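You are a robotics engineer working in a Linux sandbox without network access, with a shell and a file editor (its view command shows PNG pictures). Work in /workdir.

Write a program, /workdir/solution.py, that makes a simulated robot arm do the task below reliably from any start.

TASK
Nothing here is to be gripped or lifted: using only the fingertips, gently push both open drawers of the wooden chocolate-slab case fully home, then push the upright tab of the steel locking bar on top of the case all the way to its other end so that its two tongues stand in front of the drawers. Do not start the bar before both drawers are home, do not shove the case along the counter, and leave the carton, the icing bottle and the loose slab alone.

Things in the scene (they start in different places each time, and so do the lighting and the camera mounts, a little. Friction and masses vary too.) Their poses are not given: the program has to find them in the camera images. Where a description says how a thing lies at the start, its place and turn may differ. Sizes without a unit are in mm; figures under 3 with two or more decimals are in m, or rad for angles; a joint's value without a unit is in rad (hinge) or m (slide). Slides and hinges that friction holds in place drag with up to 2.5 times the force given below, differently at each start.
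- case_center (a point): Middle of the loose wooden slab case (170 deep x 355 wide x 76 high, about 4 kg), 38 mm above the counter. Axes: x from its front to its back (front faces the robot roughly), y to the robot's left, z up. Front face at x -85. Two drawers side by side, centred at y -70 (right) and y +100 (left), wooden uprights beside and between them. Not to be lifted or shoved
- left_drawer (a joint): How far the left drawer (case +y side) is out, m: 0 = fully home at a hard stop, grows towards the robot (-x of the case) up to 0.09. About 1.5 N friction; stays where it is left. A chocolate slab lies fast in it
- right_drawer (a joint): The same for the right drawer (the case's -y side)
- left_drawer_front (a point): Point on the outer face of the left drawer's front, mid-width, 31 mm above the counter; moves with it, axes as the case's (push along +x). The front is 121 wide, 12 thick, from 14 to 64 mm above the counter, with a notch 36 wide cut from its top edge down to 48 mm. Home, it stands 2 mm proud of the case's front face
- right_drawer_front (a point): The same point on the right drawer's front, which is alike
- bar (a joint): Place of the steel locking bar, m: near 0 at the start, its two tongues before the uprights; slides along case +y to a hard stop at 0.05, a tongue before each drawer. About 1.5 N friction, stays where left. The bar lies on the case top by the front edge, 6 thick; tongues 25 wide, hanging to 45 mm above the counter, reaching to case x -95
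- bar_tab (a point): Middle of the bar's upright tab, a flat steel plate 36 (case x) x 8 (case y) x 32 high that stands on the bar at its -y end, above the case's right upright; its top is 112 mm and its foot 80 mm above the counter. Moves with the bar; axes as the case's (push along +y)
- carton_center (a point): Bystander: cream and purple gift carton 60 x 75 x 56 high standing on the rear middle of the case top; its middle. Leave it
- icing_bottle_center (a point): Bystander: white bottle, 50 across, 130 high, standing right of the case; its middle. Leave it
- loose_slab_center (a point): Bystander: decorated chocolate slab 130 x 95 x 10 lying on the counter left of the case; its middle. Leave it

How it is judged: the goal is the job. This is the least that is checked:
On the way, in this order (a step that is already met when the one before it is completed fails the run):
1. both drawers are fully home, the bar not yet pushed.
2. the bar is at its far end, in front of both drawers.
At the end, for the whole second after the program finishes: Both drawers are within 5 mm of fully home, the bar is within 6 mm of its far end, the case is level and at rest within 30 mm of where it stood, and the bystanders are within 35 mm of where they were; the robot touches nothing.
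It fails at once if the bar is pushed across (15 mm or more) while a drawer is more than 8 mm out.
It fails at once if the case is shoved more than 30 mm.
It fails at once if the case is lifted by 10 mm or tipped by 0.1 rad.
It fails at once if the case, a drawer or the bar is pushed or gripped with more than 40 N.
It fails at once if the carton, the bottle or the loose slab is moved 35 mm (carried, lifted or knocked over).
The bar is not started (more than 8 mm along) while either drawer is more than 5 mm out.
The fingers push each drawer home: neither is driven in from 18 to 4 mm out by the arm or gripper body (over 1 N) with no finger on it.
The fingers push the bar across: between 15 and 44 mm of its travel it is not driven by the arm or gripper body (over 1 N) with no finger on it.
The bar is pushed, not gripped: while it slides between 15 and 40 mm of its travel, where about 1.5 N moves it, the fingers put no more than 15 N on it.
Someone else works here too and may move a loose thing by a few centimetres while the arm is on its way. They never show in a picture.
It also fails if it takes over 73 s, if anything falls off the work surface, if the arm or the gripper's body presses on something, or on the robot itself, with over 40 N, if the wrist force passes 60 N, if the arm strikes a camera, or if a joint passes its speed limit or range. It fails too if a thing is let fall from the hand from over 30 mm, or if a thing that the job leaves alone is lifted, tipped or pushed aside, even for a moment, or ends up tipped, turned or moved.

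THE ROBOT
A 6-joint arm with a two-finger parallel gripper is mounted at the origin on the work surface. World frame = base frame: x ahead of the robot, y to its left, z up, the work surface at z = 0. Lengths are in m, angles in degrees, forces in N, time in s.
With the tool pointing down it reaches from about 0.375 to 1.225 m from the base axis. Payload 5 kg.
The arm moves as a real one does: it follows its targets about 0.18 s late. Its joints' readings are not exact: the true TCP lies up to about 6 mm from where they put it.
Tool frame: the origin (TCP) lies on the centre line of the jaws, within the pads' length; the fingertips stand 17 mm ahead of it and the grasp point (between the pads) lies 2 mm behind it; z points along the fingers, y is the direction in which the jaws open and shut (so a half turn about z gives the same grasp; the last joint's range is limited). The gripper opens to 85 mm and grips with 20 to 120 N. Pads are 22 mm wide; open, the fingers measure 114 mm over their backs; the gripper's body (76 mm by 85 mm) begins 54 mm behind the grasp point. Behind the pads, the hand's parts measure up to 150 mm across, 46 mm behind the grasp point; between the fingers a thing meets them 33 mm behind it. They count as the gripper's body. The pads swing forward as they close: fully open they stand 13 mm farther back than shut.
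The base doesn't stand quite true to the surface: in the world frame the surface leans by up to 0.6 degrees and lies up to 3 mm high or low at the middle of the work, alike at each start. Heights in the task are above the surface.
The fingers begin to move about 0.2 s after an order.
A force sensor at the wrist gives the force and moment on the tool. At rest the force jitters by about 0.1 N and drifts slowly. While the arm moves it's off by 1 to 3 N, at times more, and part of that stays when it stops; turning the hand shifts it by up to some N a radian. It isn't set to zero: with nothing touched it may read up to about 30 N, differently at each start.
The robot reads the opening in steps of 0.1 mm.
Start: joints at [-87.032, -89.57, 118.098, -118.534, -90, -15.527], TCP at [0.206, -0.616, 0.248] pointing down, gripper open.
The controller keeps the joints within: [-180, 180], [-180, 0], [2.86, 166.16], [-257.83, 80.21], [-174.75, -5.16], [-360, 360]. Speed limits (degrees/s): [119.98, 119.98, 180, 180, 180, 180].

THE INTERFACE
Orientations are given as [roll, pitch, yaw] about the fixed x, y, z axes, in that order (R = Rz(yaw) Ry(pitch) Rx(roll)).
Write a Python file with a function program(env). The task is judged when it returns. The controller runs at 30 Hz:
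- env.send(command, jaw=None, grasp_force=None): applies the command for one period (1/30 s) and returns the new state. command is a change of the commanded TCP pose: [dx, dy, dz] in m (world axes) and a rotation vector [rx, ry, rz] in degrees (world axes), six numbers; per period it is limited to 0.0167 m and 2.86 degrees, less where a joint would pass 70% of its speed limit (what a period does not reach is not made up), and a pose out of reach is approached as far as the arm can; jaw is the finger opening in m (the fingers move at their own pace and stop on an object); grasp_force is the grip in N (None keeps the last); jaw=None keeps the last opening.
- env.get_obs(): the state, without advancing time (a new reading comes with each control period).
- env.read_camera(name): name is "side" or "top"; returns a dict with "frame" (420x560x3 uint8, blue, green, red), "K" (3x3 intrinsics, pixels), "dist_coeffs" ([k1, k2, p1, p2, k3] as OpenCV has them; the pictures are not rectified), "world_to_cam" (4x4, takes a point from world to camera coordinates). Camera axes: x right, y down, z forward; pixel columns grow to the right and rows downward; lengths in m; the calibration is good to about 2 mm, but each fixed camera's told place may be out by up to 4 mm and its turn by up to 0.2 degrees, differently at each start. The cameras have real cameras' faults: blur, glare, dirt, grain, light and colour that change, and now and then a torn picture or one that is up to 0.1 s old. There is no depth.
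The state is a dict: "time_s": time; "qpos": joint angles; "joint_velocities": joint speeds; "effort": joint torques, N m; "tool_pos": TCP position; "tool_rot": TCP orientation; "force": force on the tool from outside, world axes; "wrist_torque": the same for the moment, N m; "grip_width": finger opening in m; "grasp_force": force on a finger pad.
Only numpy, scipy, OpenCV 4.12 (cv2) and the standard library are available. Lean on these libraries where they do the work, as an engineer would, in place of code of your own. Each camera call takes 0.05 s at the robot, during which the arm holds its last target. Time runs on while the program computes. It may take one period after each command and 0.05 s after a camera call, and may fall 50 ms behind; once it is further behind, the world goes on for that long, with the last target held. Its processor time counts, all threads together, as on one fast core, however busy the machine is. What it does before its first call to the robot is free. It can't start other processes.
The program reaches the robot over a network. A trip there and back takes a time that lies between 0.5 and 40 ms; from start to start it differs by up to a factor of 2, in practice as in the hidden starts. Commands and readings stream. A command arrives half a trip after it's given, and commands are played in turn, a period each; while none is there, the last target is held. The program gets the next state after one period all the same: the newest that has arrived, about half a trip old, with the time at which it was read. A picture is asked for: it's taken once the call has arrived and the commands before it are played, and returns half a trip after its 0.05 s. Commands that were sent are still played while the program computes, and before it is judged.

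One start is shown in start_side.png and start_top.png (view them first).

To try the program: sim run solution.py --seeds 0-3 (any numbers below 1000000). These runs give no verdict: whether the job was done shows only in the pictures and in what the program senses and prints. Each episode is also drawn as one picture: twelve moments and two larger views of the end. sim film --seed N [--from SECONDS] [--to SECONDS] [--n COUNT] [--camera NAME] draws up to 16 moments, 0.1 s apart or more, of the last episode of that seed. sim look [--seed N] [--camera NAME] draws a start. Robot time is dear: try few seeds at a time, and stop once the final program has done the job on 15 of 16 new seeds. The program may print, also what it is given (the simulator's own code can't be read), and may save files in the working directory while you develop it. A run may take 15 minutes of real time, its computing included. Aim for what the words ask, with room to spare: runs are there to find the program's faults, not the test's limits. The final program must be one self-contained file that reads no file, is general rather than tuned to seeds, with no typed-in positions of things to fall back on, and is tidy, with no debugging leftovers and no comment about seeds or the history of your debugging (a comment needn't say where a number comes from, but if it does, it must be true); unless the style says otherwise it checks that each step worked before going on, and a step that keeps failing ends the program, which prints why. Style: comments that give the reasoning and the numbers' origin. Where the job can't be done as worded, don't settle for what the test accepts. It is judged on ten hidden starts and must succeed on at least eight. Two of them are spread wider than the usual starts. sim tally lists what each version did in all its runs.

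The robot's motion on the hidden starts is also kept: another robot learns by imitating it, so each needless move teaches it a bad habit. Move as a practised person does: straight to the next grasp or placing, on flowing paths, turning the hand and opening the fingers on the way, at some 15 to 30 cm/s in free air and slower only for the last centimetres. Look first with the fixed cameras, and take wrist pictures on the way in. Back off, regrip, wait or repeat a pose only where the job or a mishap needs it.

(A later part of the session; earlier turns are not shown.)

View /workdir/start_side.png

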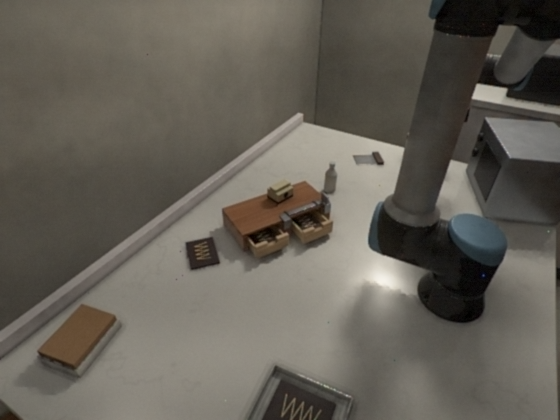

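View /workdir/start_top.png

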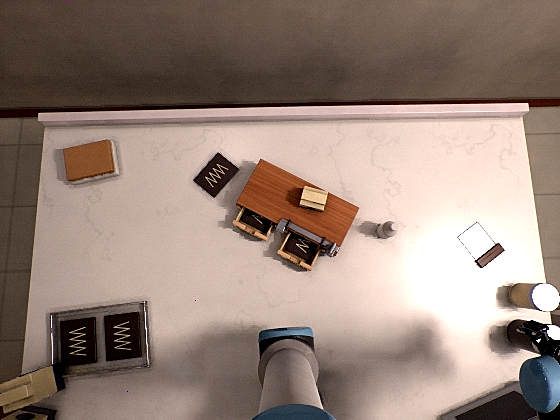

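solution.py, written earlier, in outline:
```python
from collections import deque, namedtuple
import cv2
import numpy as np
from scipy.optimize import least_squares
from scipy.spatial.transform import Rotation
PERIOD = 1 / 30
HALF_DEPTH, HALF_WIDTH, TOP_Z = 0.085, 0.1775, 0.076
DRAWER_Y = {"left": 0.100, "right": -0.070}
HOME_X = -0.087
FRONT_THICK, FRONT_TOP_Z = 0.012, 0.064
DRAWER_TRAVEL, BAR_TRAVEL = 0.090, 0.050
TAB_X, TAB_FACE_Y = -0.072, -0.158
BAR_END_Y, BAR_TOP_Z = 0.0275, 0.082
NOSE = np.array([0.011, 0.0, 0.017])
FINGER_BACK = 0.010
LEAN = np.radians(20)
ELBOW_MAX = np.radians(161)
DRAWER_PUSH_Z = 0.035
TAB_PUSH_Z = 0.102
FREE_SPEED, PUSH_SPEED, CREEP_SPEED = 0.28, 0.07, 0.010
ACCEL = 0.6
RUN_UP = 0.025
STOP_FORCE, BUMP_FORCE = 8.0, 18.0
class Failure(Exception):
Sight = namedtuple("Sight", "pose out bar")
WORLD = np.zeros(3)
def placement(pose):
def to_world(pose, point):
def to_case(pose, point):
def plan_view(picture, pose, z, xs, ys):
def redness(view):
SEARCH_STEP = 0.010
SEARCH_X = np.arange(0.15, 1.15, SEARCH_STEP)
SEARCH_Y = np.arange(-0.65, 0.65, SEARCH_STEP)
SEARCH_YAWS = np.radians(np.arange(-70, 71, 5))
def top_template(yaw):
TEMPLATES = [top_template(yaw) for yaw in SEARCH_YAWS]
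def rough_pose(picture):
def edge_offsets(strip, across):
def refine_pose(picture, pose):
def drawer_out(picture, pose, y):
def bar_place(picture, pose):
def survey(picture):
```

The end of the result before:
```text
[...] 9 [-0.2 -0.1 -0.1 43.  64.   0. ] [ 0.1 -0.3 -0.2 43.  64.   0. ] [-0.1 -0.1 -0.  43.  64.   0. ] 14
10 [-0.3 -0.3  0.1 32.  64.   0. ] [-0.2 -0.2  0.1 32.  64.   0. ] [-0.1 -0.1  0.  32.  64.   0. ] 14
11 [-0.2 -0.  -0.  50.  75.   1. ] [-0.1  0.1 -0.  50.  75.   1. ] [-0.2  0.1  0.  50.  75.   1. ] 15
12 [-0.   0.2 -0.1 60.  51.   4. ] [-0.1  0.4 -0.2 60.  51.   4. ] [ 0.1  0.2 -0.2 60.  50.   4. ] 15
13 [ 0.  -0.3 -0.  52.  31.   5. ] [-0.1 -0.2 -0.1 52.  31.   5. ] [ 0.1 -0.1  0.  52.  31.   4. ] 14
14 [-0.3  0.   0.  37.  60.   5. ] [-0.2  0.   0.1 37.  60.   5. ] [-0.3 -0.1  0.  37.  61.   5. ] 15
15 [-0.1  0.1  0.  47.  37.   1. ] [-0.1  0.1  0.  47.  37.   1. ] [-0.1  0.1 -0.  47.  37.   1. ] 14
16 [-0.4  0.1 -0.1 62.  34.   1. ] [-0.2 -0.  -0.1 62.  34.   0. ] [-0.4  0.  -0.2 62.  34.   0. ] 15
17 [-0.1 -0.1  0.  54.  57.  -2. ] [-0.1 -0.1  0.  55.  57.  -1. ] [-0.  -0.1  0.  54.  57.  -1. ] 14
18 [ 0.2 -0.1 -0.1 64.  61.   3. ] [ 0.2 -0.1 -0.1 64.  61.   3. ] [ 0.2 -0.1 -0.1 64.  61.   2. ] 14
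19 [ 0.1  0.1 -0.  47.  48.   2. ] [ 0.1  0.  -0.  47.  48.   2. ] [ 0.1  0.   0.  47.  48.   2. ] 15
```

```bash
cd /workdir; cat >> solution.py <<'E'

# ------------------------------------------------------------------ paths

def rounded(corners):
    """Dense path through (point, cut) pairs; each corner is rounded from `cut` before to `cut` after it."""
    points = [np.asarray(point, float) for point, _ in corners]
    knots = [points[0]]
    u = np.linspace(0, 1, 60)[:, None]
    for before, point, after, (_, cut) in zip(points, points[1:], points[2:], corners[1:]):
        ends = []
        for other, length in ((knots[-1], cut[0]), (after, cut[1])):
            leg = other - point
            ends.append(point + leg * min(1.0, length / max(np.linalg.norm(leg), 1e-9)))
        knots.extend((1 - u) ** 2 * ends[0] + 2 * u * (1 - u) * point + u ** 2 * ends[1])
    knots = np.array(knots + [points[-1]])
    along = np.append(0, np.linalg.norm(np.diff(knots, axis=0), axis=1).cumsum())
    s = np.linspace(0, along[-1], int(along[-1] / 0.001) + 3)
    return s, resample(s, along, knots)


def resample(at, where, points):
    return np.column_stack([np.interp(at, where, column) for column in points.T])


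def timetable(s, path, limit):
    bend = np.linalg.norm(np.gradient(np.gradient(path, s, axis=0), s, axis=0), axis=1)
    square = np.minimum(limit ** 2, ACCEL / np.maximum(bend, 1e-6))
    square[[0, -1]] = 0
    square = np.minimum.accumulate(square - 2 * ACCEL * s) + 2 * ACCEL * s
    square = np.minimum.accumulate((square + 2 * ACCEL * s)[::-1])[::-1] - 2 * ACCEL * s
    speed = np.sqrt(np.maximum(square, 0))
    times = np.append(0, (2 * np.diff(s) / (speed[1:] + speed[:-1])).cumsum())
    return np.interp(np.arange(PERIOD, times[-1] + PERIOD, PERIOD), times, s)


def hand_rotation(yaw, lean):
    return Rotation.from_euler("xyz", np.column_stack(np.broadcast_arrays(np.pi, -lean, yaw)))


def reachable_lean(nose, yaw):
    shoulder_z, upper_arm, forearm, offset, wrist_link, hand = 0.1807, 0.6127, 0.57155, 0.17415, 0.11985, 0.272
    leans = np.linspace(0, LEAN, 11)
    rotation = hand_rotation(yaw, leans)
    wrist = nose - rotation.apply(NOSE + [0, 0, hand])
    radius = np.maximum(np.hypot(wrist[:, 0], wrist[:, 1]), offset)
    base = np.arctan2(wrist[:, 1], wrist[:, 0]) - np.arcsin(offset / radius)
    normal = np.column_stack([-np.sin(base), np.cos(base), 0 * base])
    link = np.cross(normal, rotation.apply([0, 0, 1]))
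    link /= np.linalg.norm(link, axis=1, keepdims=True)
    span = np.linalg.norm(wrist + wrist_link * link - offset * normal - [0, 0, shoulder_z], axis=1)
    shortest = np.sqrt(upper_arm ** 2 + forearm ** 2 + 2 * upper_arm * forearm * np.cos(ELBOW_MAX))
    return np.interp(-shortest, -np.minimum.accumulate(span), leans)


# ------------------------------------------------------------------ the robot

class Robot:
    def __init__(self, env):
        self.env = env
        self.sight = None
        self.look()
        self.frame = self.sight.pose.copy()
        self.state = env.get_obs()
        self.tcp = np.array(self.state["tool_pos"])
        self.rotation = Rotation.from_euler("xyz", self.state["tool_rot"], degrees=True)
        self.nose = self.felt_nose()
        self.forces = deque([self.state["force"]], maxlen=9)

    def look(self):
        last = self.sight
        for _ in range(6):
            sight = survey(self.env.read_camera("top"))
            if sight is not None:
                if last is not None and apart(sight.pose, last.pose) < 0.004:
                    self.sight = sight
                    return sight
                last = sight
        raise Failure("the case cannot be made out in the top camera's pictures")

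    def felt_nose(self):
        rotation = Rotation.from_euler("xyz", self.state["tool_rot"], degrees=True)
        return to_case(self.frame, self.state["tool_pos"] + rotation.apply(NOSE))

    def aim(self, nose, unturned=Rotation.identity()):
        gap = apart(self.sight.pose, self.frame)
        self.frame += (self.sight.pose - self.frame) * min(1.0, 0.004 / max(gap, 1e-9))
        self.nose = np.array(nose)
        target = to_world(self.frame, nose)
        rotation = unturned * hand_rotation(self.frame[2], reachable_lean(target, self.frame[2]))[0]
        tcp = target - rotation.apply(NOSE)
        turn = (rotation * self.rotation.inv()).as_rotvec(degrees=True)
        self.state = self.env.send(np.append(tcp - self.tcp, turn), jaw=0.0, grasp_force=20.0)
        self.tcp, self.rotation = tcp, rotation
        self.forces.append(self.state["force"])

    def push(self, corners, stop, axis, travel, doubt, looks=(), turning=False):
        s, path = rounded([(self.nose, None), *corners, (stop + axis * (doubt + 0.006), None)])
        to_stop = s[-1] - doubt - 0.006 - s
        limit = np.select([to_stop < doubt, to_stop < travel + 0.012], [CREEP_SPEED, PUSH_SPEED], FREE_SPEED)
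        steps = timetable(s, path, limit)
        looks = list(looks)
        yaw = self.frame[2]
        start = (self.rotation * hand_rotation(yaw, reachable_lean(to_world(self.frame, self.nose), yaw))[0].inv()).as_rotvec()
        direction = placement(self.frame)[:3, :3] @ axis
        zero = np.median(self.forces, axis=0)
        for at, nose in zip(steps, resample(steps, s, path)):
            left = to_stop[0] - at
            u = min(1.0, at / (to_stop[0] - travel - 0.06))
            self.aim(nose, Rotation.from_rotvec(start * (1 - u * u * (3 - 2 * u))))
            if looks and left - travel < looks[0]:
                looks.pop(0)
                self.look()
            if left > travel + 0.012:
                zero = np.median(self.forces, axis=0)
            force = self.state["force"] - zero
            if left < travel + 0.012 and -force @ direction > STOP_FORCE:
                felt = self.felt_nose()
                self.aim(self.nose + axis * ((felt - self.nose) @ axis - 0.001))
                return (felt - stop) @ axis
            if np.linalg.norm(force) > BUMP_FORCE:
                raise Failure("bump")
        raise Failure("no stop")

    def move(self, corners):
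        s, path = rounded([(self.nose, None), *corners])
        for nose in resample(timetable(s, path, np.full(len(s), FREE_SPEED)), s, path):
            self.aim(nose)


X, Y, Z = np.eye(3)


def program(env):
    cv2.setNumThreads(1)
    robot = Robot(env)
    out = robot.sight.out
    print(robot.sight)
    stop = np.array([HOME_X, DRAWER_Y["left"], DRAWER_PUSH_Z])
    ready = stop - X * (out["left"] + RUN_UP + 0.01)
    miss = robot.push([(ready + Z * 0.125, (0.16, 0.08)), (ready, (0.045, 0.022))], stop, X, out["left"], 0.012,
                      looks=(0.7, 0.5, 0.3, 0.15, 0.08, 0.03))
    print("left", miss, robot.sight)
    stop = np.array([HOME_X + miss, DRAWER_Y["right"], DRAWER_PUSH_Z])
    ready = stop - X * (out["right"] + RUN_UP + 0.005)
    miss2 = robot.push([([ready[0], DRAWER_Y["left"] - 0.03, DRAWER_PUSH_Z], (0.06, 0.06)), (ready, (0.05, 0.02))],
                       stop, X, out["right"], 0.005, looks=(0.1,))
    print("right", miss2, robot.sight)
    x = TAB_X + 0.011 + miss
    stop = np.array([x, TAB_FACE_Y - FINGER_BACK + BAR_TRAVEL, TAB_PUSH_Z])
    ready = stop - Y * (BAR_TRAVEL + RUN_UP)
    clear = HOME_X + miss - 0.03
    miss3 = robot.push([([clear, -0.085, 0.06], (0.03, 0.04)), ([clear, ready[1], TAB_PUSH_Z], (0.03, 0.025)),
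                        (ready, (0.025, 0.012))], stop, Y, BAR_TRAVEL, 0.012, looks=(0.05,))
    print("bar", miss3, robot.sight)
    robot.move([(robot.nose - Y * 0.015, (0.012, 0.02)), (robot.nose + [-0.02, -0.02, 0.06], None)])
    print(robot.look())
    for _ in range(8):
        robot.aim(robot.nose)
E
cat > tail.py <<'E'


_program = program
def program(env):
    import pickle, time
    class Log:
        def __init__(s): s.rows=[]; s.pics=[]; s.first=env.get_obs()
        def get_obs(s): return env.get_obs()
        def send(s,c,**k):
            o=env.send(c,**k); s.rows.append((np.array(c),o)); return o
        def read_camera(s,n):
            p=env.read_camera(n); s.pics.append((len(s.rows),n,p)); return p
    L=Log()
    try: _program(L)
    finally: pickle.dump((L.first,L.rows,L.pics),open('/workdir/data/r_%d.pkl'%time.time_ns(),'wb'))
E
cat > fake.py <<'E'
# offline kinematic stand-in: replays a recorded picture, springy stops at the nominal places
import solution as S,pickle,glob,numpy as np,sys,time
from scipy.spatial.transform import Rotation as R
class Env:
    def __init__(s,i):
        s.d=pickle.load(open(sorted(glob.glob('data/g_*'))[i],'rb'));o=s.d['obs'];s.p=o['tool_pos'].copy();s.r=R.from_euler('xyz',o['tool_rot'],degrees=True);s.t=0;s.pose=S.survey(s.d['top'][0]).pose;s.log=[]
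    def get_obs(s):
        n=S.to_case(s.pose,s.p+s.r.apply(S.NOSE));f=np.zeros(3)
        if n[2]<.05 and n[0]>-.087:f[0]=-1e4*(n[0]+.087)
        if .09<n[2]<.112 and n[0]>-.08 and n[1]>-.118:f[1]=-1e4*(n[1]+.118)
        s.n=n
        return dict(time_s=s.t,tool_pos=s.p.copy(),tool_rot=s.r.as_euler('xyz',degrees=True),force=S.placement(s.pose)[:3,:3]@f,grip_width=0.)
    def send(s,c,**k):
        s.p+=c[:3];s.r=R.from_rotvec(c[3:],degrees=True)*s.r;s.t+=1/30;o=s.get_obs();s.log.append(np.r_[s.t,s.n*1e3,np.linalg.norm(c[:3])*30e3,np.linalg.norm(c[3:]),o['tool_rot'][1:]]);return o
    def read_camera(s,n):s.t+=.07;return s.d[n][0]
if __name__=='__main__':
    e=Env(int(sys.argv[1]));t=time.time();S.program(e);np.set_printoptions(precision=1,suppress=True);print((time.time()-t)/len(e.log))
    for r in e.log[::4]:print(r)
E
python3 fake.py 0
```

```text
Sight(pose=array([ 0.56368534, -0.00265741, -0.06120496]), out={'left': np.float64(0.07199999999999994), 'right': np.float64(0.053999999999999944)}, bar=np.float64(0.0010000000000000148))
left 0.0010382345338511428 Sight(pose=array([ 0.56368534, -0.00265741, -0.06120496]), out={'left': np.float64(0.07199999999999994), 'right': np.float64(0.053999999999999944)}, bar=np.float64(0.0010000000000000148))
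right -0.00015645105403915005 Sight(pose=array([ 0.56368534, -0.00265741, -0.06120496]), out={'left': np.float64(0.07199999999999994), 'right': np.float64(0.053999999999999944)}, bar=np.float64(0.0010000000000000148))
bar 0.0010063408834440346 Sight(pose=array([ 0.56368534, -0.00265741, -0.06120496]), out={'left': np.float64(0.07199999999999994), 'right': np.float64(0.053999999999999944)}, bar=np.float64(0.0010000000000000148))
Sight(pose=array([ 0.56368534, -0.00265741, -0.06120496]), out={'left': np.float64(0.07199999999999994), 'right': np.float64(0.053999999999999944)}, bar=np.float64(0.0010000000000000148))
0.0009097716670192459
[   0.2 -315.1 -644.1  231.3   17.3    0.    -0.   -71.5]
[   0.3 -313.8 -636.5  230.6   89.9    0.    -0.   -71.5]
[   0.4 -310.8 -618.2  228.8  169.8    0.1   -0.1  -71.3]
[   0.6 -306.2 -589.4  226.   249.6    0.3   -0.3  -70.6]
[   0.7 -300.2 -553.   222.6  279.1    0.5   -0.7  -69. ]
[   0.8 -294.3 -516.3  219.   278.7    0.6   -1.3  -66.8]
[   1.  -288.3 -479.6  215.5  278.1    0.8   -2.   -64. ]
[   1.2 -282.3 -442.9  212.   277.5    0.9   -3.   -60.8]
[   1.3 -276.4 -406.3  208.5  276.8    1.    -4.1  -57.1]
[   1.4 -270.4 -369.6  205.   276.     1.1   -5.3  -53. ]
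[   1.6 -264.4 -332.9  201.5  275.3    1.2   -6.6  -48.7]
[   1.7 -258.5 -296.2  198.   274.6    1.2   -8.   -44.3]
[   1.9 -252.5 -259.5  194.4  274.     1.2   -9.5  -39.7]
[   2.  -246.5 -222.8  190.9  273.5    1.2  -10.9  -35. ]
[   2.2 -240.6 -186.1  187.4  273.2    1.2  -12.4  -30.4]
[   2.3 -234.6 -149.5  183.9  273.1    1.2  -13.8  -25.9]
[   2.4 -228.6 -112.8  180.4  273.1    1.1  -15.1  -21.5]
[   2.6 -222.6  -76.1  176.9  273.5    1.   -16.3  -17.5]
[   2.8 -216.7  -39.4  173.1  274.1    0.9  -17.3  -13.7]
[   2.9 -210.8   -3.1  167.   275.     0.8  -18.2  -10.4]
[   3.  -205.    32.2  157.1  270.1    0.6  -18.9   -7.7]
[   3.2 -200.2   61.9  143.   238.3    0.4  -19.4   -5.8]
[   3.4 -196.7   83.5  125.   196.3    0.2  -19.7   -4.5]
[   3.5 -194.6   96.1  103.5  182.2    0.6  -18.4   -3.8]
[   3.7 -194.   100.    78.6  196.     0.8  -15.6   -3.5]
[   3.9 -190.8  100.    52.3  169.7    0.4  -13.    -3.5]
[   4.1 -182.2  100.    38.3  103.4    0.2  -12.9   -3.5]
[   4.2 -170.6  100.    35.    75.     0.4  -14.4   -3.5]
[   4.3 -161.3  100.    35.    67.4    0.4  -15.9   -3.5]
[   4.5 -151.9  100.    35.    67.4    0.4  -17.5   -3.5]
[   4.6 -142.6  100.    35.    67.4    0.4  -19.1   -3.5]
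[   4.7 -133.3  100.    35.    70.     0.   -20.    -3.5]
[   4.9 -123.9  100.    35.    70.     0.   -20.    -3.5]
[   5.  -114.6  100.    35.    70.     0.   -20.    -3.5]
[   5.1 -105.3  100.    35.    70.     0.   -20.    -3.5]
[  5.3 -99.  100.   35.   22.8   0.  -20.   -3.5]
[  5.4 -97.6 100.   35.   10.    0.  -20.   -3.5]
[  5.5 -96.3 100.   35.   10.    0.  -20.   -3.5]
[  5.7 -95.  100.   35.   10.    0.  -20.   -3.5]
[  5.8 -93.6 100.   35.   10.    0.  -20.   -3.5]
[  5.9 -92.3 100.   35.   10.    0.  -20.   -3.5]
[  6.1 -91.  100.   35.   10.    0.  -20.   -3.5]
[  6.2 -89.6 100.   35.   10.    0.  -20.   -3.5]
[  6.3 -88.3 100.   35.   10.    0.  -20.   -3.5]
[  6.5 -87.  100.   35.   10.    0.  -20.   -3.5]
[  6.6 -87.  100.   35.   30.    0.  -20.   -3.5]
[  6.7 -92.   98.2  35.   70.3   0.  -20.   -3.5]
[   6.9 -107.    92.7   35.   150.     0.   -20.    -3.5]
[   7.  -131.4   82.1   35.   228.8    0.1  -19.9   -3.5]
[   7.1 -153.1   63.8   35.   200.3    1.   -15.2   -3.5]
[   7.3 -165.7   39.8   35.   212.1    0.6  -12.2   -3.5]
[   7.4 -170.     7.6   35.   270.1    0.2  -10.8   -3.5]
[   7.6 -169.8  -28.2   35.   247.7    0.   -10.5   -3.5]
[   7.7 -166.1  -54.3   35.   167.1    0.3  -11.3   -3.5]
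[   7.9 -157.7  -67.6   35.    93.5    0.4  -12.8   -3.5]
[   8.  -147.7  -70.    35.    67.4    0.4  -14.4   -3.5]
[   8.1 -138.4  -70.    35.    67.4    0.4  -15.9   -3.5]
[   8.3 -129.1  -70.    35.    67.5    0.4  -17.5   -3.5]
[   8.4 -119.7  -70.    35.    67.5    0.4  -19.    -3.5]
[   8.5 -110.4  -70.    35.    70.     0.   -20.    -3.5]
[   8.7 -101.1  -70.    35.    70.     0.   -20.    -3.5]
[  8.8 -92.4 -70.   35.   52.    0.  -20.   -3.5]
[  8.9 -90.1 -70.   35.   10.    0.  -20.   -3.5]
[  9.1 -88.8 -70.   35.   10.    0.  -20.   -3.5]
[  9.2 -87.5 -70.   35.   10.    0.  -20.   -3.5]
[  9.3 -86.1 -70.   35.   10.    0.  -20.   -3.5]
[  9.5 -89.2 -71.1  36.8  48.8   0.  -20.   -3.5]
[  9.6 -98.5 -76.2  45.  130.    0.  -20.   -3.5]
[   9.7 -110.1  -90.2   58.1  182.9    0.   -20.    -3.5]
[   9.9 -115.7 -114.4   71.3  232.5    0.   -20.    -3.5]
[  10.  -116.  -146.9   84.1  252.9    0.   -20.    -3.5]
[  10.1 -115.5 -172.1   93.9  172.8    0.   -20.    -3.5]
[  10.3 -109.  -186.7   99.6  110.7    0.   -20.    -3.5]
[  10.4  -95.4 -192.7  101.9  128.8    0.   -20.    -3.5]
[  10.6  -74.2 -192.3  102.   153.1    0.   -20.    -3.5]
[  10.7  -61.8 -186.6  102.    78.4    0.   -20.    -3.5]
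[  10.9  -60.  -177.2  102.    70.     0.   -20.    -3.5]
[  11.   -60.  -167.8  102.    70.     0.   -20.    -3.5]
[  11.1  -60.  -158.5  102.    70.     0.   -20.    -3.5]
[  11.3  -60.  -149.2  102.    70.     0.   -20.    -3.5]
[  11.4  -60.  -139.8  102.    70.     0.   -20.    -3.5]
[  11.5  -60.  -131.2  102.    50.6    0.   -20.    -3.5]
[  11.7  -60.  -129.   102.    10.     0.   -20.    -3.5]
[  11.8  -60.  -127.7  102.    10.     0.   -20.    -3.5]
[  11.9  -60.  -126.3  102.    10.     0.   -20.    -3.5]
[  12.1  -60.  -125.   102.    10.     0.   -20.    -3.5]
[  12.2  -60.  -123.7  102.    10.     0.   -20.    -3.5]
[  12.3  -60.  -122.3  102.    10.     0.   -20.    -3.5]
[  12.5  -60.  -121.   102.    10.     0.   -20.    -3.5]
[  12.6  -60.  -119.7  102.    10.     0.   -20.    -3.5]
[  12.7  -60.  -118.3  102.    10.     0.   -20.    -3.5]
[  12.9  -60.  -117.   102.    10.     0.   -20.    -3.5]
[  13.   -60.  -121.   102.    48.9    0.   -20.    -3.5]
[  13.1  -61.4 -130.   106.2   84.9    0.   -20.    -3.5]
[  13.3  -66.5 -134.6  121.6  158.1    0.   -20.    -3.5]
[  13.4  -74.  -136.5  144.1  160.6    0.   -20.    -3.5]
[  13.5  -78.6 -137.7  158.1   80.3    0.   -20.    -3.5]
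[  13.7  -80.  -138.   162.     9.1    0.   -20.    -3.5]
[  13.9  -80.  -138.   162.     0.     0.   -20.    -3.5]
[  14.   -80.  -138.   162.     0.     0.   -20.    -3.5]
```

```bash
cd /workdir; cat solution.py tail.py > dev.py; time sim run dev.py --seeds 2
cat > show.py <<'E'
import solution as S,pickle,glob,numpy as np,sys
from scipy.spatial.transform import Rotation as R
np.set_printoptions(precision=1,suppress=True,linewidth=200)
first,rows,pics=pickle.load(open(sorted(glob.glob('data/r_*'))[int(sys.argv[1])],'rb'))
ss=[(i,S.survey(p)) for i,n,p in pics if n=='top']
for i,s in ss:print(i,None if s is None else np.r_[s.pose*[1e3,1e3,57.3],s.out['left']*1e3,s.out['right']*1e3,s.bar*1e3])
pose=[s for i,s in ss if s][-1].pose;M=S.placement(pose)[:3,:3]
p=first['tool_pos'].copy();r=R.from_euler('xyz',first['tool_rot'],degrees=True);last=p.copy();lt=0
for k,(c,o) in enumerate(rows):
    p+=c[:3];r=R.from_rotvec(c[3:],degrees=True)*r
    n=S.to_case(pose,o['tool_pos']+R.from_euler('xyz',o['tool_rot'],degrees=True).apply(S.NOSE))
    v=np.linalg.norm(o['tool_pos']-last)/max(o['time_s']-lt,1e-3);last=o['tool_pos'];lt=o['time_s']
    if k%int(sys.argv[2])==0 and (len(sys.argv)<4 or int(sys.argv[3])<=k<=int(sys.argv[4])):print(k,'%.2f'%o['time_s'],S.to_case(pose,p+r.apply(S.NOSE))*1e3,n*1e3,'v%d'%(v*1e3),'F',(o['force']-first['force'])@M,'q3 %.0f'%o['qpos'][2],'w %.1f'%(o['grip_width']*1e3))
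E
python3 show.py -1 2
```

```text
seed 2: stopped at 6.74 s: the program stopped with an error, or used up its computing time (6.74 s)
  peaks (forces smoothed over 0.04 s; joint_speed as a share of its limit): {'wrist_N': 21.28, 'joint_speed': 0.44}
  printed:
    Traceback (most recent call last):
      File "/workdir/dev.py", line 328, in program
        try: _program(L)
             ~~~~~~~~^^^
      File "/workdir/dev.py", line 301, in program
        miss2 = robot.push([([ready[0], DRAWER_Y["left"] - 0.03, DRAWER_PUSH_Z], (0.06, 0.06)), (ready, (0.05, 0.02))],
      File "/workdir/dev.py", line 277, in push
        raise Failure("bump")
    program.Failure: bump
    Sight(pose=array([0.63727672, 0.0658667 , 0.1725214 ]), out={'left': np.float64(0.07799999999999993), 'right': np.float64(0.06199999999999994)}, bar=np.float64(0.0020000000000000157))
    left -0.00128325424161789 Sight(pose=array([0.63720495, 0.06556972, 0.17278732]), out={'left': np.float64(0.07799999999999993), 'right': np.float64(0.06199999999999994)}, bar=np.float64(0.0020000000000000157))
seed 2 drawn, picture: /workdir/pics/film_21_2.png
1 run
0 [637.2  65.8   9.9  78.   62.    2. ]
0 [637.3  65.9   9.9  78.   62.    2. ]
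29 [637.2  65.8   9.9  78.   62.    1. ]
51 [637.3  65.8   9.9  78.   62.    2. ]
72 [637.2  65.8   9.9  78.   62.    2. ]
88 [637.3  65.9   9.9  78.   62.    2. ]
99 [637.3  65.8   9.9  78.   62.    1. ]
107 [637.2  65.6   9.9  78.   62.    2. ]
0 0.16 [-540.  -608.1  231.3] [-540.2 -608.6  231.3] v0 F [-0.1  0.1  0. ] q3 118 w 85.4
2 0.23 [-538.9 -605.9  231.1] [-540.1 -608.5  231.3] v3 F [-0.1 -0.1  0. ] q3 118 w 85.4
4 0.29 [-536.6 -601.1  230.6] [-539.8 -607.8  231.3] v16 F [-0.3 -0.3 -0. ] q3 118 w 85.4
6 0.36 [-533.2 -594.   229.9] [-538.8 -605.7  231.1] v41 F [-0.5 -1.  -0.3] q3 118 w 83.1
8 0.42 [-528.6 -584.4  228.9] [-536.9 -601.8  230.7] v73 F [-0.7 -1.1 -0.4] q3 119 w 74.3
10 0.49 [-522.8 -572.4  227.7] [-534.  -595.8  230.1] v108 F [-0.4 -1.3 -0.2] q3 119 w 65.1
12 0.56 [-515.9 -558.1  226.3] [-530.  -587.5  229.3] v147 F [-0.1 -0.5  0.2] q3 120 w 55.3
14 0.62 [-508.  -541.6  224.6] [-524.9 -577.   228.3] v186 F [-0.2 -0.4  0.5] q3 121 w 45.3
16 0.69 [-500.  -524.8  222.9] [-518.6 -564.1  227.1] v222 F [ 0.3 -0.3 -0.2] q3 122 w 34.8
18 0.76 [-491.9 -508.1  221.2] [-511.5 -549.5  225.7] v248 F [ 0.  -0.9 -0.1] q3 124 w 24.3
20 0.82 [-483.9 -491.3  219.5] [-504.  -533.9  224.2] v263 F [ 0.3 -0.5  0.8] q3 125 w 13.5
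22 0.89 [-475.8 -474.6  217.9] [-496.2 -517.7  222.7] v270 F [ 0.7 -1.2  0.6] q3 127 w 3.4
24 0.96 [-467.8 -457.8  216.2] [-488.2 -501.3  221.1] v274 F [-0.2 -0.1  1.1] q3 128 w 0.0
26 1.02 [-459.8 -441.   214.5] [-480.2 -484.6  219.4] v276 F [ 0.3 -0.3  0.8] q3 130 w 0.0
28 1.09 [-451.7 -424.3  212.8] [-472.2 -467.9  217.8] v276 F [ 0.3 -0.5  0.3] q3 131 w 0.0
30 1.22 [-443.6 -407.7  211.1] [-458.9 -440.1  214.8] v203 F [-0.6 -0.3  0. ] q3 133 w 0.0
32 1.28 [-435.6 -391.   209.4] [-453.1 -428.   213.6] v204 F [-0.4 -1.9 -0.1] q3 135 w 0.0
34 1.35 [-427.5 -374.2  207.7] [-446.5 -414.3  212.3] v232 F [-1.  -0.7 -0.9] q3 136 w 0.0
36 1.42 [-419.5 -357.4  206. ] [-439.2 -399.3  210.8] v251 F [ 0.5 -1.4 -2. ] q3 137 w 0.0
38 1.48 [-411.5 -340.7  204.4] [-431.5 -383.4  209.2] v263 F [ 0.6 -0.6 -1.2] q3 138 w 0.0
40 1.55 [-403.4 -323.9  202.7] [-423.7 -367.1  207.6] v269 F [ 0.3  0.1 -0.7] q3 139 w 0.0
42 1.62 [-395.4 -307.2  201. ] [-415.7 -350.6  206. ] v270 F [ 0.6  0.  -0.8] q3 141 w 0.0
44 1.68 [-387.3 -290.4  199.3] [-407.7 -333.9  204.3] v272 F [ 0.  -0.3 -0.6] q3 142 w 0.0
46 1.75 [-379.3 -273.6  197.6] [-399.6 -317.2  202.6] v273 F [-0.2 -1.  -0.4] q3 143 w 0.0
48 1.82 [-371.3 -256.9  195.9] [-391.6 -300.5  200.9] v272 F [ 0.7  0.6 -0.9] q3 144 w 0.0
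50 1.88 [-363.2 -240.1  194.2] [-383.5 -283.7  199.2] v272 F [ 0.1 -0.1  0.9] q3 145 w 0.0
52 2.02 [-355.1 -223.3  192.6] [-369.8 -254.7  196. ] v187 F [-0.6  0.9 -0.2] q3 147 w 0.0
54 2.08 [-347.1 -206.6  190.9] [-364.2 -243.1  194.9] v194 F [ 0.  -0.6  0. ] q3 147 w 0.0
56 2.15 [-339.1 -189.8  189.2] [-357.6 -229.7  193.6] v225 F [-0.5 -0.6 -0.2] q3 148 w 0.0
58 2.22 [-331.  -173.1  187.5] [-350.4 -214.8  192. ] v245 F [-0.   0.4 -0.5] q3 149 w 0.0
60 2.28 [-323.  -156.3  185.8] [-342.7 -199.1  190.4] v258 F [ 1.  -0.6 -0.2] q3 149 w 0.0
62 2.35 [-314.9 -139.5  184.1] [-334.8 -182.9  188.8] v264 F [0.2 0.5 0.2] q3 150 w 0.0
64 2.42 [-306.9 -122.8  182.4] [-326.8 -166.4  187.1] v266 F [-0.9  0.8  0.3] q3 151 w 0.0
66 2.48 [-298.9 -106.   180.7] [-318.8 -149.9  185.3] v269 F [-0.2 -0.   0.1] q3 151 w 0.0
68 2.55 [-290.8  -89.2  179.1] [-310.7 -133.2  183.6] v270 F [-0.9 -0.   0.6] q3 152 w 0.0
70 2.62 [-282.8  -72.5  177.4] [-302.6 -116.6  181.9] v269 F [-0.1  0.4  0.3] q3 153 w 0.0
72 2.75 [-274.7  -55.9  175.7] [-287.7  -85.1  178.5] v249 F [ 0.7  2.6 -1.1] q3 153 w 0.0
74 2.82 [-266.7  -39.1  174. ] [-282.4  -73.5  177.4] v183 F [-1.5 -0.6 -0.8] q3 154 w 0.0
76 2.88 [-258.7  -22.4  171.8] [-276.3  -61.1  176.2] v208 F [-1.1  0.3 -0.2] q3 154 w 0.0
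78 2.95 [-250.7   -5.7  169. ] [-269.4  -47.1  174.7] v235 F [-0.4 -0.6  0.3] q3 154 w 0.0
80 3.02 [-242.8   10.8  165.4] [-262.   -32.   172.7] v251 F [-0.  -0.5  0.3] q3 155 w 0.0
82 3.08 [-235.    27.1  160.7] [-254.3  -16.2  170.1] v262 F [0.2 0.1 0.1] q3 155 w 0.0
84 3.15 [-227.5   42.6  155. ] [-246.4   -0.2  166.8] v267 F [ 0.5 -0.4  1. ] q3 155 w 0.0
86 3.22 [-220.8   56.6  148.2] [-238.7   15.7  162.7] v266 F [-0.2 -0.9  0. ] q3 155 w 0.0
88 3.35 [-214.9   69.1  140.4] [-225.4   44.2  152.2] v238 F [ 1.2  0.7 -0.1] q3 156 w 0.0
90 3.42 [-209.9   79.4  131.5] [-221.    54.2  147.6] v169 F [-0.1  0.2  0.6] q3 156 w 0.0
92 3.48 [-206.    87.5  122. ] [-216.5   63.5  142.1] v177 F [-0.4  0.4  0.8] q3 156 w 0.0
94 3.55 [-203.1   93.6  111.5] [-212.    72.6  135. ] v184 F [0.5 0.7 0.6] q3 157 w 0.0
96 3.62 [-201.1   97.9   99.9] [-208.1   80.7  126.4] v185 F [-0.5 -0.1  0.6] q3 157 w 0.0
98 3.68 [-200.   100.    87.7] [-204.8   87.5  116.6] v184 F [-0.3 -0.4  1. ] q3 158 w 0.0
100 3.82 [-199.8  100.1   73.8] [-201.2   96.    97.3] v129 F [-0.2  1.1  0.6] q3 158 w 0.0
102 3.88 [-198.5  100.1   60. ] [-200.2   97.9   88.8] v137 F [-0.2  1.   1.4] q3 159 w 0.0
104 3.95 [-195.6  100.1   49.1] [-199.1   98.8   78.3] v165 F [0.2 0.5 0.7] q3 160 w 0.0
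106 4.02 [-191.5  100.1   41.6] [-197.7   99.3   67.1] v169 F [-0.1  0.3 -0.9] q3 160 w 0.0
108 4.14 [-186.4  100.    37.1] [-193.9   99.8   50.5] v107 F [-0.8  0.2 -0.5] q3 161 w 0.0
110 4.21 [-180.2  100.    35.1] [-191.4   99.9   44.9] v88 F [-0.8  0.8 -0.1] q3 161 w 0.0
112 4.28 [-175.  100.   35.] [-187.6   99.9   40.8] v83 F [ 0.   0.2 -0.1] q3 160 w 0.0
114 4.34 [-170.4  100.    35. ] [-183.    99.9   38.1] v78 F [ 0.4  0.2 -0.2] q3 160 w 0.0
116 4.41 [-165.7  100.    35. ] [-178.2   99.9   36.7] v74 F [-0.1  0.3 -0.1] q3 160 w 0.0
118 4.47 [-161.  100.   35.] [-173.4   99.9   35.9] v72 F [-0.3  0.7  0.3] q3 159 w 0.0
120 4.54 [-156.4  100.    35. ] [-168.7   99.9   35.5] v71 F [-0.6  0.2  0.4] q3 159 w 0.0
122 4.61 [-151.7  100.    35. ] [-164.    99.9   35.2] v68 F [-3.1 -0.6  3.3] q3 158 w 0.0
124 4.67 [-147.  100.   35.] [-159.4  100.    35.1] v70 F [-3.1 -0.1  3.4] q3 158 w 0.0
126 4.74 [-142.4  100.    35. ] [-154.7  100.    35.1] v70 F [-2.7 -0.1  3.3] q3 157 w 0.0
128 4.81 [-137.7  100.    35. ] [-150.  100.   35.] v69 F [-2.5  0.5  2.7] q3 157 w 0.0
130 4.88 [-133.  100.   35.] [-145.3  100.    35. ] v70 F [-2.7 -0.3  3.3] q3 156 w 0.0
132 4.94 [-128.4  100.    35. ] [-140.7  100.    35. ] v70 F [-3.1 -0.2  2.8] q3 156 w 0.0
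134 5.01 [-123.7  100.    35. ] [-136.  100.   35.] v70 F [-3.1 -0.1  2.2] q3 155 w 0.0
136 5.08 [-119.  100.   35.] [-131.3  100.    35. ] v70 F [-2.9  0.1  2.6] q3 155 w 0.0
138 5.14 [-114.4  100.    35. ] [-126.7  100.    35. ] v69 F [-3.5 -0.3  3.1] q3 154 w 0.0
140 5.21 [-109.7  100.    35. ] [-122.  100.   35.] v70 F [-3.4 -0.2  2.7] q3 154 w -0.0
142 5.28 [-105.  100.   35.] [-117.3  100.    35. ] v70 F [-3.   0.1  3.2] q3 153 w -0.0
144 5.34 [-100.8  100.    35. ] [-112.7  100.    35. ] v69 F [-3.3  0.2  2.9] q3 153 w -0.0
146 5.41 [-98.9 100.   35. ] [-108.1  100.    35. ] v67 F [-3.2  1.   3.1] q3 152 w -0.0
148 5.47 [-98.3 100.   35. ] [-104.3  100.    35.1] v53 F [-2.6  0.   2.6] q3 152 w -0.0
150 5.54 [-97.6 100.   35. ] [-101.6  100.    35.1] v35 F [-3.1  0.2  2.9] q3 152 w -0.0
152 5.61 [-96.9 100.   35. ] [-99.9 100.   35. ] v23 F [-2.9  0.1  3. ] q3 151 w 0.0
154 5.67 [-96.3 100.   35. ] [-98.7 100.   35. ] v17 F [-2.7 -0.3  2.7] q3 151 w 0.0
156 5.74 [-95.6 100.   35. ] [-97.7 100.   35. ] v13 F [-2.7 -0.5  3.1] q3 151 w 0.0
158 5.81 [-94.9 100.   35. ] [-96.9 100.   35. ] v11 F [-2.9 -0.3  2.9] q3 151 w 0.0
160 5.88 [-94.3 100.   35. ] [-96.1 100.   35. ] v11 F [-2.9 -0.6  3.2] q3 151 w 0.0
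162 5.94 [-93.6 100.   35. ] [-95.4 100.   35. ] v10 F [-3.2 -0.1  2.9] q3 151 w 0.0
164 6.01 [-92.9 100.   35. ] [-94.8 100.   35. ] v10 F [-3.  -0.1  3. ] q3 151 w 0.0
166 6.08 [-92.3 100.   35. ] [-94.1 100.   35. ] v10 F [-3.  -0.1  3.1] q3 151 w 0.0
168 6.14 [-91.6 100.   35. ] [-93.4 100.   35. ] v9 F [-3.  -0.1  2.8] q3 151 w 0.0
170 6.21 [-90.9 100.   35. ] [-92.7 100.   35. ] v10 F [-2.9 -0.1  2.9] q3 151 w 0.0
172 6.28 [-90.3 100.   35. ] [-92.1 100.   35. ] v10 F [-2.8 -0.6  2.8] q3 151 w 0.0
174 6.34 [-89.6 100.   35. ] [-91.4 100.   35. ] v10 F [-2.6 -0.3  2.8] q3 151 w 0.0
176 6.41 [-88.9 100.   35. ] [-90.7 100.   35. ] v9 F [-2.8 -0.4  2.6] q3 150 w 0.0
178 6.47 [-88.3 100.   35. ] [-90.1 100.   35. ] v9 F [-3.  -0.2  2.8] q3 150 w 0.0
180 6.54 [-87.6 100.   35. ] [-89.4 100.   35. ] v9 F [-2.8 -0.4  2.7] q3 150 w 0.0
182 6.61 [-86.9 100.   35. ] [-88.7 100.   35. ] v10 F [-3.2 -0.3  2.4] q3 150 w 0.0
184 6.67 [-86.3 100.   35. ] [-88.3 100.   34.9] v5 F [-12.6  -0.9   9.7] q3 150 w 0.0
186 6.74 [-89.8  99.8  35. ] [-88.1 100.   34.7] v1 F [-18.2  -1.3  16.1] q3 150 w -0.0

real	0m11.333s
user	0m0.033s
sys	0m0.004s
```

View /workdir/pics/film_21_2.png

```bash
cd /workdir; python3 show.py -1 1 178 190 | tail -10;  python3 show.py -1 1 0 8 | tail -9
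```

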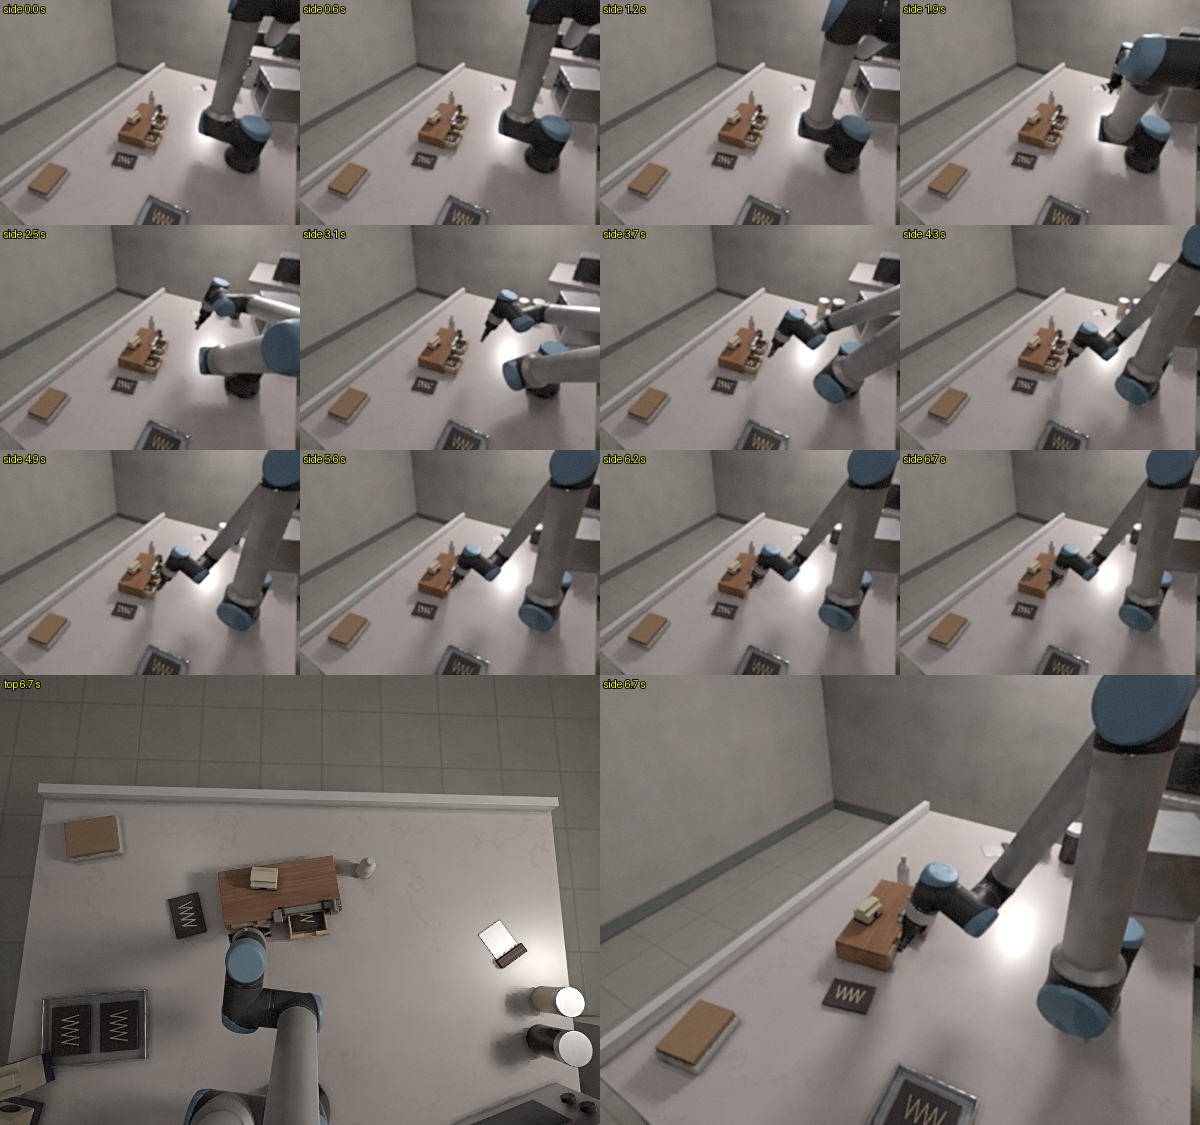

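```text
107 [637.2  65.6   9.9  78.   62.    2. ]
178 6.47 [-88.3 100.   35. ] [-90.1 100.   35. ] v9 F [-3.  -0.2  2.8] q3 150 w 0.0
179 6.51 [-87.9 100.   35. ] [-89.7 100.   35. ] v10 F [-3.1 -0.4  2.9] q3 150 w 0.0
180 6.54 [-87.6 100.   35. ] [-89.4 100.   35. ] v9 F [-2.8 -0.4  2.7] q3 150 w 0.0
181 6.58 [-87.3 100.   35. ] [-89.1 100.   35. ] v9 F [-2.9 -0.4  2.4] q3 150 w 0.0
182 6.61 [-86.9 100.   35. ] [-88.7 100.   35. ] v10 F [-3.2 -0.3  2.4] q3 150 w 0.0
183 6.64 [-86.6 100.   35. ] [-88.5 100.   35. ] v8 F [-7.9 -0.4  5.4] q3 150 w 0.0
184 6.67 [-86.3 100.   35. ] [-88.3 100.   34.9] v5 F [-12.6  -0.9   9.7] q3 150 w 0.0
185 6.71 [-89.3 100.   35. ] [-88.1 100.   34.8] v5 F [-17.4  -1.4  14.3] q3 150 w -0.0
186 6.74 [-89.8  99.8  35. ] [-88.1 100.   34.7] v1 F [-18.2  -1.3  16.1] q3 150 w -0.0
0 0.16 [-540.  -608.1  231.3] [-540.2 -608.6  231.3] v0 F [-0.1  0.1  0. ] q3 118 w 85.4
1 0.19 [-539.6 -607.4  231.2] [-540.2 -608.6  231.3] v0 F [ 0.1 -0.1 -0. ] q3 118 w 85.4
2 0.23 [-538.9 -605.9  231.1] [-540.1 -608.5  231.3] v3 F [-0.1 -0.1  0. ] q3 118 w 85.4
3 0.26 [-537.9 -603.8  230.9] [-540.  -608.3  231.3] v7 F [-0.1 -0.6 -0. ] q3 118 w 85.4
4 0.29 [-536.6 -601.1  230.6] [-539.8 -607.8  231.3] v16 F [-0.3 -0.3 -0. ] q3 118 w 85.4
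5 0.33 [-535.  -597.9  230.3] [-539.4 -606.9  231.2] v27 F [-0.3 -0.7 -0.1] q3 118 w 85.4
6 0.36 [-533.2 -594.   229.9] [-538.8 -605.7  231.1] v41 F [-0.5 -1.  -0.3] q3 118 w 83.1
7 0.39 [-531.  -589.5  229.4] [-538.  -604.   230.9] v56 F [-0.3 -0.8 -0.2] q3 119 w 78.8
8 0.42 [-528.6 -584.4  228.9] [-536.9 -601.8  230.7] v73 F [-0.7 -1.1 -0.4] q3 119 w 74.3
```

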